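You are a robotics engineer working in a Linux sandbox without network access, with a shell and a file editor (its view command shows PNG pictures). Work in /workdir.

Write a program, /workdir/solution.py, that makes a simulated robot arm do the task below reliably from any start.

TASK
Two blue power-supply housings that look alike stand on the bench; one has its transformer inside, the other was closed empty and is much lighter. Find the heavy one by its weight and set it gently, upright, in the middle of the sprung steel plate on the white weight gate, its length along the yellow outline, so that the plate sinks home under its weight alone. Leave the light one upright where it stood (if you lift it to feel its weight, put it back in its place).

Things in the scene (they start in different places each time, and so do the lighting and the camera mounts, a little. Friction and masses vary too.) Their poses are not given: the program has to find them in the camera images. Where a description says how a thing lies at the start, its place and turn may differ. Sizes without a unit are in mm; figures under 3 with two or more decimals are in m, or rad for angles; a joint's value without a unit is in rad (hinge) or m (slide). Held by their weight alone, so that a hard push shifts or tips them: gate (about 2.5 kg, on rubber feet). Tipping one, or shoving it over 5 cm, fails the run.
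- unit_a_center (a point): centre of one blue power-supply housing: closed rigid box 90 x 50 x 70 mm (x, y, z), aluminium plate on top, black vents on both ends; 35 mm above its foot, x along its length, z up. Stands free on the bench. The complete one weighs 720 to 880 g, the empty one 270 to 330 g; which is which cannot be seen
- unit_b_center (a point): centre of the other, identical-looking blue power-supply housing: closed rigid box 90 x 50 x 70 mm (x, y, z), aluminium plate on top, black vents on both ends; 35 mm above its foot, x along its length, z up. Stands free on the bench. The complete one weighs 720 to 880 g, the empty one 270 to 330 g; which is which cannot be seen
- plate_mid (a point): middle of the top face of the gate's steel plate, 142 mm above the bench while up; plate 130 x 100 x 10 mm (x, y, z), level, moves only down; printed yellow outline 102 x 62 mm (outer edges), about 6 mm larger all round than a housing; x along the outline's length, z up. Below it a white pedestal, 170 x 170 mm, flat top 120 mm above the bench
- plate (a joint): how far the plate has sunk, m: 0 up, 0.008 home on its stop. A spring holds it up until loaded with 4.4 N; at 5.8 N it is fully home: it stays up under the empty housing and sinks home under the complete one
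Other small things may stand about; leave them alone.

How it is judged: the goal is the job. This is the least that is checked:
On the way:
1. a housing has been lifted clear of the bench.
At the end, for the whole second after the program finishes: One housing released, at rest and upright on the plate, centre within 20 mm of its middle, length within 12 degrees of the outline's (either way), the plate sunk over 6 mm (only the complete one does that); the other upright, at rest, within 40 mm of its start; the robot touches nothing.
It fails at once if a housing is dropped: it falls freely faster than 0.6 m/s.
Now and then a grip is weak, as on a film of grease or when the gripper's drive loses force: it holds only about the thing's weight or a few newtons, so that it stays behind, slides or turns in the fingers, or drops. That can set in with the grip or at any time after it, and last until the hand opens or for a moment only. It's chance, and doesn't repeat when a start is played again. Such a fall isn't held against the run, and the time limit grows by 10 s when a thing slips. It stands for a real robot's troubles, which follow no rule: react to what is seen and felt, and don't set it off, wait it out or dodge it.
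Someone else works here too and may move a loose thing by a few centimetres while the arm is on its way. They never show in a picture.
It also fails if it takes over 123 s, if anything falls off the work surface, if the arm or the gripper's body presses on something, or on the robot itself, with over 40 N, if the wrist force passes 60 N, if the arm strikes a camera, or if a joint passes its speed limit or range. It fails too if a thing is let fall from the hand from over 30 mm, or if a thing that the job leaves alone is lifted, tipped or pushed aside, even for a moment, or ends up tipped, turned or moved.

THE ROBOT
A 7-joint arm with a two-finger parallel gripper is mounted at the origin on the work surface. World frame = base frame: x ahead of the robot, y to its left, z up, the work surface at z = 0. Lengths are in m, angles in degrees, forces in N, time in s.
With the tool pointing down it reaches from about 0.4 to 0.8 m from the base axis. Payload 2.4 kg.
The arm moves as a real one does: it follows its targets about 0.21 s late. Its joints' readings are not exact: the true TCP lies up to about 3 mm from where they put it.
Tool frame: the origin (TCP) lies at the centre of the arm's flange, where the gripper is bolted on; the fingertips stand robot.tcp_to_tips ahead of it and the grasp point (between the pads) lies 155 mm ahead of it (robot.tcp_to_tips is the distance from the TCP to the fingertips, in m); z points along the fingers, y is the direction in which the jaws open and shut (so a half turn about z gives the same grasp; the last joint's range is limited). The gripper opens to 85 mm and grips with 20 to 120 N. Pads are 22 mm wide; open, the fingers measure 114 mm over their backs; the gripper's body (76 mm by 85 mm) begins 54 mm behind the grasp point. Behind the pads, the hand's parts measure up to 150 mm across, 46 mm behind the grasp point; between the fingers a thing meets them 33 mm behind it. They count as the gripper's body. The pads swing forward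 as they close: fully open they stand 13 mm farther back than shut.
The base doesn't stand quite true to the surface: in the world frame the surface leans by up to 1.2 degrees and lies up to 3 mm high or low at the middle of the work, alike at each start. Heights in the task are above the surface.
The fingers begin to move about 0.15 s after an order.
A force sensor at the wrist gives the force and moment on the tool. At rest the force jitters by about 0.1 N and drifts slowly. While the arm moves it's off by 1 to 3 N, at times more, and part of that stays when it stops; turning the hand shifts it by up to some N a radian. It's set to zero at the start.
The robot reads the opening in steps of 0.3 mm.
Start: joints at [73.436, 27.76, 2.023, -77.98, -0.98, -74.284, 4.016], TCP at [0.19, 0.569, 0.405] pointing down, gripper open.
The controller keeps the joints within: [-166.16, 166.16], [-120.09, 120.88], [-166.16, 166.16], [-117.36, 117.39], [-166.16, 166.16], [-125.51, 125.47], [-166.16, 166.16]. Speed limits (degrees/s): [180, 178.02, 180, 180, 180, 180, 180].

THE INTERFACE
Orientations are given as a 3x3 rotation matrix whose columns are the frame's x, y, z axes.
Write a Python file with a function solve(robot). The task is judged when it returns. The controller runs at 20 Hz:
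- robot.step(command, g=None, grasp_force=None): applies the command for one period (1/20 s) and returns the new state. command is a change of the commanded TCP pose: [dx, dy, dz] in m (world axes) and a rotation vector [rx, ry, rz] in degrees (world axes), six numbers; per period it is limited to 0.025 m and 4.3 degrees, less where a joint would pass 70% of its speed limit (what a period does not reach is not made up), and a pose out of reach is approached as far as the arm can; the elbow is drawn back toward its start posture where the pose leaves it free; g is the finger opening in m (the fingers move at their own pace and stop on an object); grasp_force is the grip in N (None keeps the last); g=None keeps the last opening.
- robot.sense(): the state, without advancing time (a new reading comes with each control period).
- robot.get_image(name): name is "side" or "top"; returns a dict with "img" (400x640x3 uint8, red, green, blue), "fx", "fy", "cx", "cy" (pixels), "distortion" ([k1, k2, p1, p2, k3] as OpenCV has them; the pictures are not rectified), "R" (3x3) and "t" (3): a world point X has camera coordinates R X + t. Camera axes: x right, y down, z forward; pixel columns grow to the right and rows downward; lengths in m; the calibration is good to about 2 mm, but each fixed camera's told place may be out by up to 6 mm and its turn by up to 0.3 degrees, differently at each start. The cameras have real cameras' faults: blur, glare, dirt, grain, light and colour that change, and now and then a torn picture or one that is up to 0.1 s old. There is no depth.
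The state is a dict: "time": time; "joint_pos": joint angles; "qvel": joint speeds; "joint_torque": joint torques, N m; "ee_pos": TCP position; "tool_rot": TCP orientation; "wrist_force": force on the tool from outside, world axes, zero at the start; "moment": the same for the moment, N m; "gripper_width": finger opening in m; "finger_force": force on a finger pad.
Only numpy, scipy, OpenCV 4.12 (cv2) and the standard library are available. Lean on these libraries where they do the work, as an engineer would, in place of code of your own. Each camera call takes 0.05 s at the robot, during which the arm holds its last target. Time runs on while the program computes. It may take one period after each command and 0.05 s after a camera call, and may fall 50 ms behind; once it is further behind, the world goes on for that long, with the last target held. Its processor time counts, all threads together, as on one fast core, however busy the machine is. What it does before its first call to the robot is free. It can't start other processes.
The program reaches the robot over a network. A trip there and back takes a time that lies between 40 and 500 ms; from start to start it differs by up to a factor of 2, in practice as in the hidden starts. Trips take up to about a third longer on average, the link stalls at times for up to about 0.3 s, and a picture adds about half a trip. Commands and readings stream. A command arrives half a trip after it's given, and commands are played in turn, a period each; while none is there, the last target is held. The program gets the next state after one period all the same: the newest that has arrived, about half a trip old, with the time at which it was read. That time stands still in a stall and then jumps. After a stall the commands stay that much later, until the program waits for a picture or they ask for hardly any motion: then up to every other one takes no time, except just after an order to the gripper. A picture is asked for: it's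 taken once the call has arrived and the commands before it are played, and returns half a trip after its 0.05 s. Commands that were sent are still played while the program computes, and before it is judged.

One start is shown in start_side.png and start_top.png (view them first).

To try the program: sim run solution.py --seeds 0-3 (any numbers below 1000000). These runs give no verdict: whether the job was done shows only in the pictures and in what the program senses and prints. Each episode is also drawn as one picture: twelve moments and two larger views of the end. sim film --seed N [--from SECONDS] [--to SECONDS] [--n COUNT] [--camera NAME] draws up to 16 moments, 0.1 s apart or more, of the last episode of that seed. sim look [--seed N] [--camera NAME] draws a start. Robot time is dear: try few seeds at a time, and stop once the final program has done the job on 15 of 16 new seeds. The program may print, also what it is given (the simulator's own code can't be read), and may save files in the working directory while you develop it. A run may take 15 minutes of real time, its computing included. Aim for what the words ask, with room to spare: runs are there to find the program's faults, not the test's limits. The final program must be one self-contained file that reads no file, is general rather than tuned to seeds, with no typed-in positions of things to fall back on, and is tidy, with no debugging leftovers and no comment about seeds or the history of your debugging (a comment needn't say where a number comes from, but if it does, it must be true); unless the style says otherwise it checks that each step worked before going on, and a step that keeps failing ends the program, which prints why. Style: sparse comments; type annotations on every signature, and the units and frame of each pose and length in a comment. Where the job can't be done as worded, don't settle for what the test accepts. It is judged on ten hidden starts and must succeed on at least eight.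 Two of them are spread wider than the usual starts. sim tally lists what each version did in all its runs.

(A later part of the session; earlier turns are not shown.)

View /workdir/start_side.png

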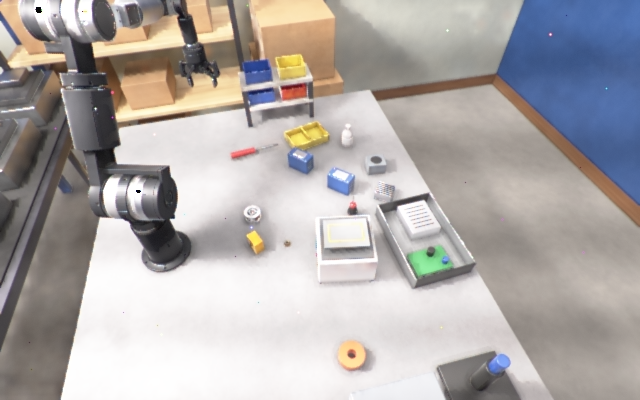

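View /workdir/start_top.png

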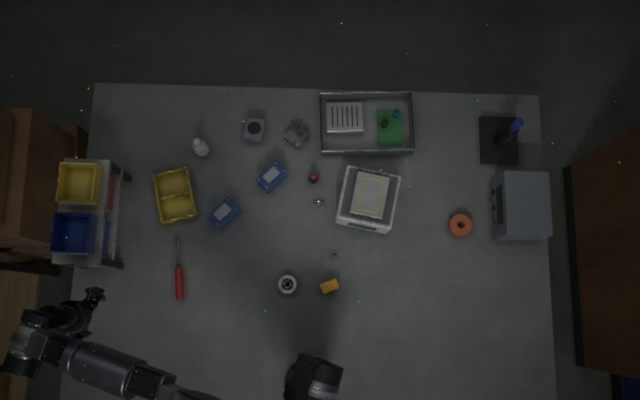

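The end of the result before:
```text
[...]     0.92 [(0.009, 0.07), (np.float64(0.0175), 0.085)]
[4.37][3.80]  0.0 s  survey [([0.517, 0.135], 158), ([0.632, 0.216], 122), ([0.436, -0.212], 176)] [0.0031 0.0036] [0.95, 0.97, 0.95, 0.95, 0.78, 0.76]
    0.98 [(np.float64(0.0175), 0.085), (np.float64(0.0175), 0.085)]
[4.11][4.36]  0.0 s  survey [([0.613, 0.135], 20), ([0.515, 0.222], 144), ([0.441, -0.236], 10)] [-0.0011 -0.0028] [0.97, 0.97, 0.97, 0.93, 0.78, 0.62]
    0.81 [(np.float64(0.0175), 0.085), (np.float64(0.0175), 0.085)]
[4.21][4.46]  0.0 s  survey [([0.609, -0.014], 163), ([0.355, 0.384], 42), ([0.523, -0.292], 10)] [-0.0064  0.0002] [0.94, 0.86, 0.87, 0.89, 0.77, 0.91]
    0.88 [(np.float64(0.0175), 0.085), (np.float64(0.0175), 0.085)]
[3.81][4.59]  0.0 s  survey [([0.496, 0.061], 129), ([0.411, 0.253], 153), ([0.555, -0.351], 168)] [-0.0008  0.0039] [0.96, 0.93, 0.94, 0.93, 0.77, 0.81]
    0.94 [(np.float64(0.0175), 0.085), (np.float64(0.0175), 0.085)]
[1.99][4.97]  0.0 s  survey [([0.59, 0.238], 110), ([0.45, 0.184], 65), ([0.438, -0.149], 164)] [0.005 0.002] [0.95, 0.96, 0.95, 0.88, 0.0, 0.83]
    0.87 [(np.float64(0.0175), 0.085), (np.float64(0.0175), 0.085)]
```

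```bash
cd /workdir; time sim run dev.py --seeds 4-11 2>&1 | grep -v drawn
```

```text
seed 4: ran (38.35 s, 1.04 s of it while the program computed)
  peaks (forces smoothed over 0.04 s; joint_speed as a share of its limit): {'wrist_N': 8.89, 'joint_speed': 0.28}
  printed:
    [4.37][4.86]  0.0 s  survey [([0.492, 0.388], 135), ([0.492, 0.109], 21), ([0.58, -0.278], 165)] [0.0007 0.0002] [0.97, 0.92, 0.97, 0.92, 0.77, 0.75]
      4.8 s  calibration at [0.44 0.16 0.2 ] [-2.8 -2.7] q0.47
      8.7 s  recheck 1 [0.8 1.3 0. ] 8.5 q0.90
      8.7 s  recheck 0 [-1.3 -1.  -0. ] -2.3 q0.00
      8.7 s  enter, opening 0.085 room 0.018
     15.0 s  closed 0.0493 41.8 5.9
     16.6 s  housing 1 weighs 8.2 N
     21.2 s  load [ 0.2 -4.3  0. ] [3.9 0.5 0. ] q0.89
     21.2 s  load [ 0.1 -4.3  0. ] [4.4 0.6 0. ] q0.87
     21.2 s  gate [ 0.9 -2.   0. ] 0.4 q0.75
     28.1 s  plate met at 0.1430
     29.4 s  still carrying 2.7
     35.5 s  review [([0.492, 0.388, 0.035], 134), ([0.581, -0.28, 0.169], 165), ([0.579, -0.278, 0.142], 165)] [0.8, 0.75]
     35.5 s  off [-1.9  1.5 27. ] 0.1
     35.5 s  done
    /workdir/data/r148603_848.pkl
seed 5: ran (59.53 s, 1.25 s of it while the program computed)
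  peaks (forces smoothed over 0.04 s; joint_speed as a share of its limit): {'wrist_N': 9.2, 'joint_speed': 0.31}
  printed:
    [4.11][4.17]  0.0 s  survey [([0.518, 0.012], 27), ([0.494, 0.301], 91), ([0.516, -0.261], 173)] [-0.0008  0.0021] [0.94, 0.94, 0.95, 0.9, 0.79, 0.84]
      5.0 s  calibration at [0.44 0.16 0.2 ] [0.5 0.2] q0.36
      8.8 s  recheck 0 [ 1.1 -1.3 -0. ] 2.3 q0.93
      8.8 s  recheck 1 [ 13.3 -13.8   0. ] -84.3 q0.84
      8.8 s  enter, opening 0.085 room 0.018
     15.3 s  closed 0.0493 42.0 4.6
     16.9 s  housing 0 weighs 2.6 N
     20.0 s  put back None 0.05599999999999998
     24.6 s  recheck 1 [-14.6  14.4   0. ] 82.7 q0.89
     24.6 s  recheck 0 [ 0.5 -0.8 -0. ] -0.8 q0.95
     28.2 s  recheck 1 [1.1 0.6 0. ] 0.3 q0.89
     28.2 s  recheck 0 [ 0.9 -0.8 -0. ] -0.4 q0.96
     28.2 s  enter, opening 0.085 room 0.018
     34.8 s  closed 0.0497 41.0 1.9
     36.4 s  housing 1 weighs 8.5 N
     41.5 s  load [-3.2 -2.6  0. ] [ 1.5 -0.7  0. ] q0.92
     41.5 s  load [-3.2 -2.5  0. ] [ 1.4 -1.   0. ] q0.91
     41.5 s  gate [ 2.4 -1.2  0. ] 0.1 q0.70
     48.9 s  plate met at 0.1431
     50.2 s  still carrying 2.7
    [3.29] 56.1 s  review [([0.518, 0.013, 0.035], 28), ([0.517, -0.26, 0.169], 174), ([0.515, -0.261, 0.142], 172)] [0.89, 0.75]
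     56.1 s  off [-1.5 -1.1 27. ] 1.8
     56.1 s  done
    /workdir/data/r148832_849.pkl
seed 6: ran (56.89 s, 1.98 s of it while the program computed)
  peaks (forces smoothed over 0.04 s; joint_speed as a share of its limit): {'wrist_N': 9.0, 'joint_speed': 0.3}
  printed:
    [4.37][3.80]  0.0 s  survey [([0.517, 0.135], 158), ([0.632, 0.216], 122), ([0.436, -0.212], 176)] [0.0031 0.0036] [0.95, 0.97, 0.95, 0.95, 0.78, 0.76]
      4.0 s  calibration at [0.24 0.41 0.2 ] [ 2.6 -7.2] q0.47
      9.2 s  recheck 0 [ 1.3  1.8 -0. ] -1.6 q0.96
      9.2 s  recheck 1 [-0.4 -1.1  0. ] -0.8 q0.94
      9.2 s  enter, opening 0.085 room 0.018
     15.9 s  closed 0.0493 41.9 3.7
     17.6 s  housing 0 weighs 3.2 N
     20.4 s  put back 0.05795990580651281 0.05599999999999991
     25.0 s  recheck 1 [0.7 1.  0. ] -0.1 q0.94
     25.0 s  recheck 0 [ 0.2  0.7 -0. ] 1.4 q0.96
     25.0 s  enter, opening 0.085 room 0.018
     31.7 s  closed 0.0493 40.8 7.5
     33.3 s  housing 1 weighs 8.4 N
     38.3 s  load [-5.3 -4.   0. ] [ 0.8  2.4 -0. ] q0.79
     38.3 s  load [-5.5 -3.7  0. ] [ 1.3  2.6 -0. ] q0.76
     38.3 s  gate [-2. -1.  0.] 0.3 q0.77
     45.7 s  plate met at 0.1426
     47.0 s  still carrying 3.0
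     52.8 s  find again [(np.float64(0.169), 0.81, 0.74), (np.float64(0.169), 0.81, 0.74), (np.float64(0.159), 0.69, 0.58), (np.float64(0.179), 0.7, 0.64), (np.float64(0.169), 0.71, 0.7), (np.float64(0.035), 0.49, -0.03), (np.float64(0.169), 0.81, 0.74), (np.float64(0.025), 0.59, -0.15), (np.float64(0.159), 0.69, 0.58), (np.float64(0.045), 0.6, 0.31), (np.float64(0.179), 0.7, 0.63), (np.float64(0.035), 0.52, 0.21), (np.float64(0.169), 0.71, 0.7)]
     52.8 s  review [([0.517, 0.135, 0.035], 158), ([0.434, -0.215, 0.169], 175), ([0.436, -0.213, 0.142], 176)] [0.72, 0.82]
     52.8 s  off [ 1.5  1.8 27. ] 0.6
     52.8 s  done
    /workdir/data/r148810_852.pkl
seed 7: ran (34.49 s, 0.9 s of it while the program computed)
  peaks (forces smoothed over 0.04 s; joint_speed as a share of its limit): {'wrist_N': 19.3, 'joint_speed': 0.31}
  printed:
    [4.08][3.76]  0.0 s  survey [([0.468, 0.217], 150), ([0.413, 0.123], 104), ([0.563, -0.125], 171)] [-0.0017  0.0016] [0.94, 0.94, 0.94, 0.88, 0.82, 0.83]
      3.5 s  calibration at [0.24 0.41 0.2 ] [-2.8 -3.3] q0.45
      7.0 s  recheck 1 [-1.   0.6  0. ] 0.0 q0.88
      7.0 s  recheck 0 [ 2.7 -6.2 -0. ] 15.0 q0.00
      7.0 s  enter, opening 0.085 room 0.018
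     13.1 s  closed 0.0497 38.7 19.3
     14.6 s  housing 1 weighs 8.1 N
     19.2 s  load [ 0.3 -0.8  0. ] [ 3.3  1.3 -0. ] q0.87
     19.2 s  load [ 0.3 -1.   0. ] [3.1 1.2 0. ] q0.86
     19.2 s  gate [-0.4  0.3  0. ] 0.3 q0.71
     25.3 s  plate met at 0.1432
     26.6 s  still carrying 2.3
     31.8 s  review [([0.467, 0.217, 0.035], 151), ([0.563, -0.126, 0.169], 173), ([0.563, -0.125, 0.142], 171)] [0.76, 0.76]
     31.8 s  off [-0.4  0.3 27. ] 2.2
     31.8 s  done
    /workdir/data/r148547_855.pkl
seed 8: ran (55.24 s, 1.65 s of it while the program computed)
  peaks (forces smoothed over 0.04 s; joint_speed as a share of its limit): {'wrist_N': 9.01, 'joint_speed': 0.32}; upsets: ['unit_a was moved 16 mm at 6.3 s']
  printed:
    [4.11][4.36]  0.0 s  survey [([0.613, 0.135], 20), ([0.515, 0.222], 144), ([0.441, -0.236], 10)] [-0.0011 -0.0028] [0.97, 0.97, 0.97, 0.93, 0.78, 0.62]
      4.4 s  calibration at [0.44 0.16 0.2 ] [ 2.  -5.3] q0.64
      8.2 s  recheck 0 [ 9.4 14.   0. ] 5.6 q0.94
      8.2 s  recheck 1 [ 0.5  0.  -0. ] -0.8 q0.92
     10.0 s  recheck 0 [ 0.  -0.3  0. ] -1.2 q0.95
     10.0 s  recheck 1 [ 0.6  0.1 -0. ] -1.0 q0.92
     10.0 s  enter, opening 0.085 room 0.018
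     16.1 s  closed 0.0506 40.6 5.7
     17.6 s  housing 0 weighs 3.1 N
     20.6 s  put back None 0.05599999999999991
     25.5 s  recheck 1 [ 0.9  1.4 -0. ] -1.3 q0.92
     25.5 s  recheck 0 [-0.8 -1.8  0. ] -5.1 q0.96
     25.5 s  enter, opening 0.085 room 0.018
     31.6 s  closed 0.0493 41.7 2.3
     33.1 s  housing 1 weighs 8.5 N
     37.8 s  load [-5. -0.  0.] [ 0.1 -1.7  0. ] q0.88
     37.8 s  load [-4.8  0.3  0. ] [ 0.  -1.8  0. ] q0.87
     37.8 s  gate [0.1 0.2 0. ] 0.1 q0.61
     44.8 s  plate met at 0.1428
     46.1 s  still carrying 2.5
     51.8 s  find again [(np.float64(0.169), 0.73, 0.92), (np.float64(0.169), 0.73, 0.92), (np.float64(0.159), 0.67, 0.6), (np.float64(0.179), 0.56, 0.66), (np.float64(0.169), 0.68, 0.68), (np.float64(0.169), 0.73, 0.92), (np.float64(0.159), 0.67, 0.6), (np.float64(0.179), 0.57, 0.66), (np.float64(0.169), 0.68, 0.69)]
     51.8 s  review [([0.621, 0.153, 0.035], 21), ([0.44, -0.23, 0.169], 10), ([0.438, -0.231, 0.142], 9)] [0.66, 0.67]
     51.8 s  off [ 2.   0.8 27. ] 0.4
     51.8 s  done
    /workdir/data/r149199_651.pkl
seed 9: ran (56.12 s, 2.23 s of it while the program computed)
  peaks (forces smoothed over 0.04 s; joint_speed as a share of its limit): {'wrist_N': 8.64, 'joint_speed': 0.27}; upsets: ['unit_a was moved 22 mm at 7.0 s']
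  printed:
    [4.21][4.46]  0.0 s  survey [([0.609, -0.014], 163), ([0.355, 0.384], 42), ([0.523, -0.292], 10)] [-0.0064  0.0002] [0.94, 0.86, 0.87, 0.89, 0.77, 0.91]
      4.3 s  calibration at [0.47 0.33 0.2 ] [ 2.4 -2.2] q0.53
      8.9 s  recheck 0 [-19.3  -8.8   0. ] 3.8 q0.94
      8.9 s  recheck 1 [-0.5 -1.5  0. ] 8.5 q0.87
     10.8 s  recheck 0 [ 0.  -0.4  0. ] -2.0 q0.94
     10.8 s  recheck 1 [-0.5 -1.4  0. ] 8.7 q0.87
     10.8 s  enter, opening 0.085 room 0.018
     17.1 s  closed 0.0497 28.3 -1.5
     18.7 s  housing 0 weighs 2.4 N
     19.6 s  put back 0.06637542378182229 0.05599999999999992
     24.6 s  recheck 1 [-1.1 -0.5  0. ] 7.8 q0.89
     24.6 s  recheck 0 [0.3 1.3 0. ] 0.4 q0.94
     24.6 s  enter, opening 0.085 room 0.018
     30.9 s  closed 0.0497 40.9 2.8
     32.5 s  housing 1 weighs 8.2 N
     38.8 s  load [-0.6 -1.1  0. ] [ 2.8 -0.9  0. ] q0.85
     38.8 s  load [-0.2 -0.6  0. ] [ 2.9 -1.4 -0. ] q0.83
     38.8 s  gate [ 1.  -0.1  0. ] 0.2 q0.77
     45.0 s  plate met at 0.1429
     46.3 s  still carrying 2.1
     52.2 s  find again [(np.float64(0.169), 0.89, 0.76), (np.float64(0.169), 0.89, 0.76), (np.float64(0.159), 0.67, 0.69), (np.float64(0.179), 0.67, 0.6), (np.float64(0.169), 0.65, 0.63), (np.float64(0.035), 0.0, 0.22), (np.float64(0.169), 0.89, 0.76), (np.float64(0.025), 0.0, 0.46), (np.float64(0.159), 0.59, 0.69), (np.float64(0.045), 0.68, 0.26), (np.float64(0.179), 0.67, 0.6), (np.float64(0.035), 0.7, 0.57), (np.float64(0.169), 0.65, 0.63)]
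     52.2 s  review [([0.59, -0.022, 0.035], 168), ([0.521, -0.291, 0.169], 10), ([0.521, -0.292, 0.142], 9)] [0.73, 0.78]
     52.2 s  off [-0.7  0.4 27. ] 1.4
     52.2 s  done
    /workdir/data/r149278_757.pkl
seed 10: ran (43.46 s, 1.85 s of it while the program computed)
  peaks (forces smoothed over 0.04 s; joint_speed as a share of its limit): {'wrist_N': 8.87, 'joint_speed': 0.32}
  printed:
    [3.81][4.59]  0.0 s  survey [([0.496, 0.061], 129), ([0.411, 0.253], 153), ([0.555, -0.351], 168)] [-0.0008  0.0039] [0.96, 0.93, 0.94, 0.93, 0.77, 0.81]
      5.2 s  calibration at [0.44 0.16 0.2 ] [1.5 5. ] q0.48
      9.2 s  recheck 0 [-0.3  0.5  0. ] -2.1 q0.91
      9.2 s  recheck 1 [-0.5 -0.2  0. ] -0.4 q0.86
      9.2 s  enter, opening 0.085 room 0.018
     16.1 s  closed 0.0493 40.8 7.8
     17.9 s  housing 0 weighs 7.5 N
     23.2 s  load [-4.2  1.1  0. ] [ 3.4 -0.8  0. ] q0.88
     23.2 s  load [-4.1  1.5  0. ] [ 3.7 -1.2  0. ] q0.87
     23.2 s  gate [ 1.2 -1.5  0. ] 0.1 q0.83
     31.1 s  plate met at 0.1431
     32.4 s  still carrying 1.8
     39.2 s  find again [(np.float64(0.169), 0.91, 0.73), (np.float64(0.169), 0.91, 0.73), (np.float64(0.159), 0.64, 0.68), (np.float64(0.179), 0.7, 0.47), (np.float64(0.169), 0.59, 0.6), (np.float64(0.169), 0.91, 0.73), (np.float64(0.025), 0.25, 0.32), (np.float64(0.159), 0.64, 0.68), (np.float64(0.179), 0.7, 0.47), (np.float64(0.169), 0.59, 0.6)]
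     39.2 s  review [([0.555, -0.351, 0.169], 168), ([0.411, 0.253, 0.035], 153), ([0.555, -0.352, 0.142], 168)] [0.83, 0.83]
     39.2 s  off [ 0.1 -0.4 27. ] 0.1
     39.2 s  done
    /workdir/data/r149317_391.pkl
seed 11: ran (88.78 s, 2.0 s of it while the program computed)
  peaks (forces smoothed over 0.04 s; joint_speed as a share of its limit): {'wrist_N': 8.8, 'joint_speed': 0.29}
  printed:
    [1.99][4.97]  0.0 s  survey [([0.59, 0.238], 110), ([0.45, 0.184], 65), ([0.438, -0.149], 164)] [0.005 0.002] [0.95, 0.96, 0.95, 0.88, 0.0, 0.83]
      5.4 s  calibration at [0.44 0.16 0.2 ] [-2.3  1.1] q0.77
      8.7 s  recheck 1 [-0.5  0.8  0. ] 1.8 q0.85
      8.7 s  recheck 0 [ 0.1 -0.5  0. ] -1.5 q0.93
      8.7 s  enter, opening 0.085 room 0.018
     15.7 s  closed 0.0493 40.5 7.0
     17.4 s  housing 1 weighs 2.9 N
     20.5 s  put back None 0.055999999999999855
     25.4 s  recheck 0 [-0.2  3.   0. ] 2.5 q0.95
     25.4 s  recheck 1 [-0.2  1.   0. ] 1.9 q0.88
     25.4 s  enter, opening 0.085 room 0.018
     32.3 s  closed 0.0493 41.4 2.4
     34.1 s  housing 0 weighs 2.6 N
     35.1 s  put back 0.06639529095174201 0.05599999999999991
     39.8 s  recheck 1 [0.3 0.8 0. ] 1.5 q0.84
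     39.8 s  recheck 0 [ 1.  -0.4  0. ] -1.4 q0.94
     39.8 s  enter, opening 0.085 room 0.018
     46.7 s  closed 0.0493 41.1 5.5
     48.4 s  housing 1 weighs 2.7 N
     51.6 s  put back None 0.055999999999999855
     56.4 s  recheck 0 [0.6 2.1 0. ] 2.4 q0.94
     56.4 s  recheck 1 [-0.  1.  0.] 1.4 q0.86
     56.4 s  enter, opening 0.085 room 0.018
     63.4 s  closed 0.0493 41.3 4.0
     65.1 s  housing 0 weighs 8.2 N
     69.9 s  load [ 3.2 -4.1  0. ] [-4.4 -2.7  0. ] q0.91
     69.9 s  load [ 3.2 -3.8  0. ] [-4.5 -2.5 -0. ] q0.90
     69.9 s  gate [ 0.1 -0.9  0. ] -0.1 q0.75
     77.4 s  plate met at 0.1430
     78.7 s  still carrying 2.6
     84.5 s  find again [(np.float64(0.169), 0.47, 0.93), (np.float64(0.035), 0.26, 0.09), (np.float64(0.025), 0.86, 0.11), (np.float64(0.045), 0.87, 0.08), (np.float64(0.035), 0.83, 0.15), (np.float64(0.169), 0.37, 0.93), (np.float64(0.159), 0.47, 0.62), (np.float64(0.179), 0.28, 0.73), (np.float64(0.169), 0.47, 0.72)]
    [1.67] 84.5 s  review [([0.442, -0.146, 0.169], 164), ([0.452, 0.183, 0.035], 65), ([0.441, -0.152, 0.142], 164)] [0.4, 0.88]
     84.5 s  off [ 1.4 -6.1 27. ] 0.0
     84.5 s  done
    /workdir/data/r149849_395.pkl
8 run

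real	2m57.562s
user	0m0.034s
sys	0m0.004s
```

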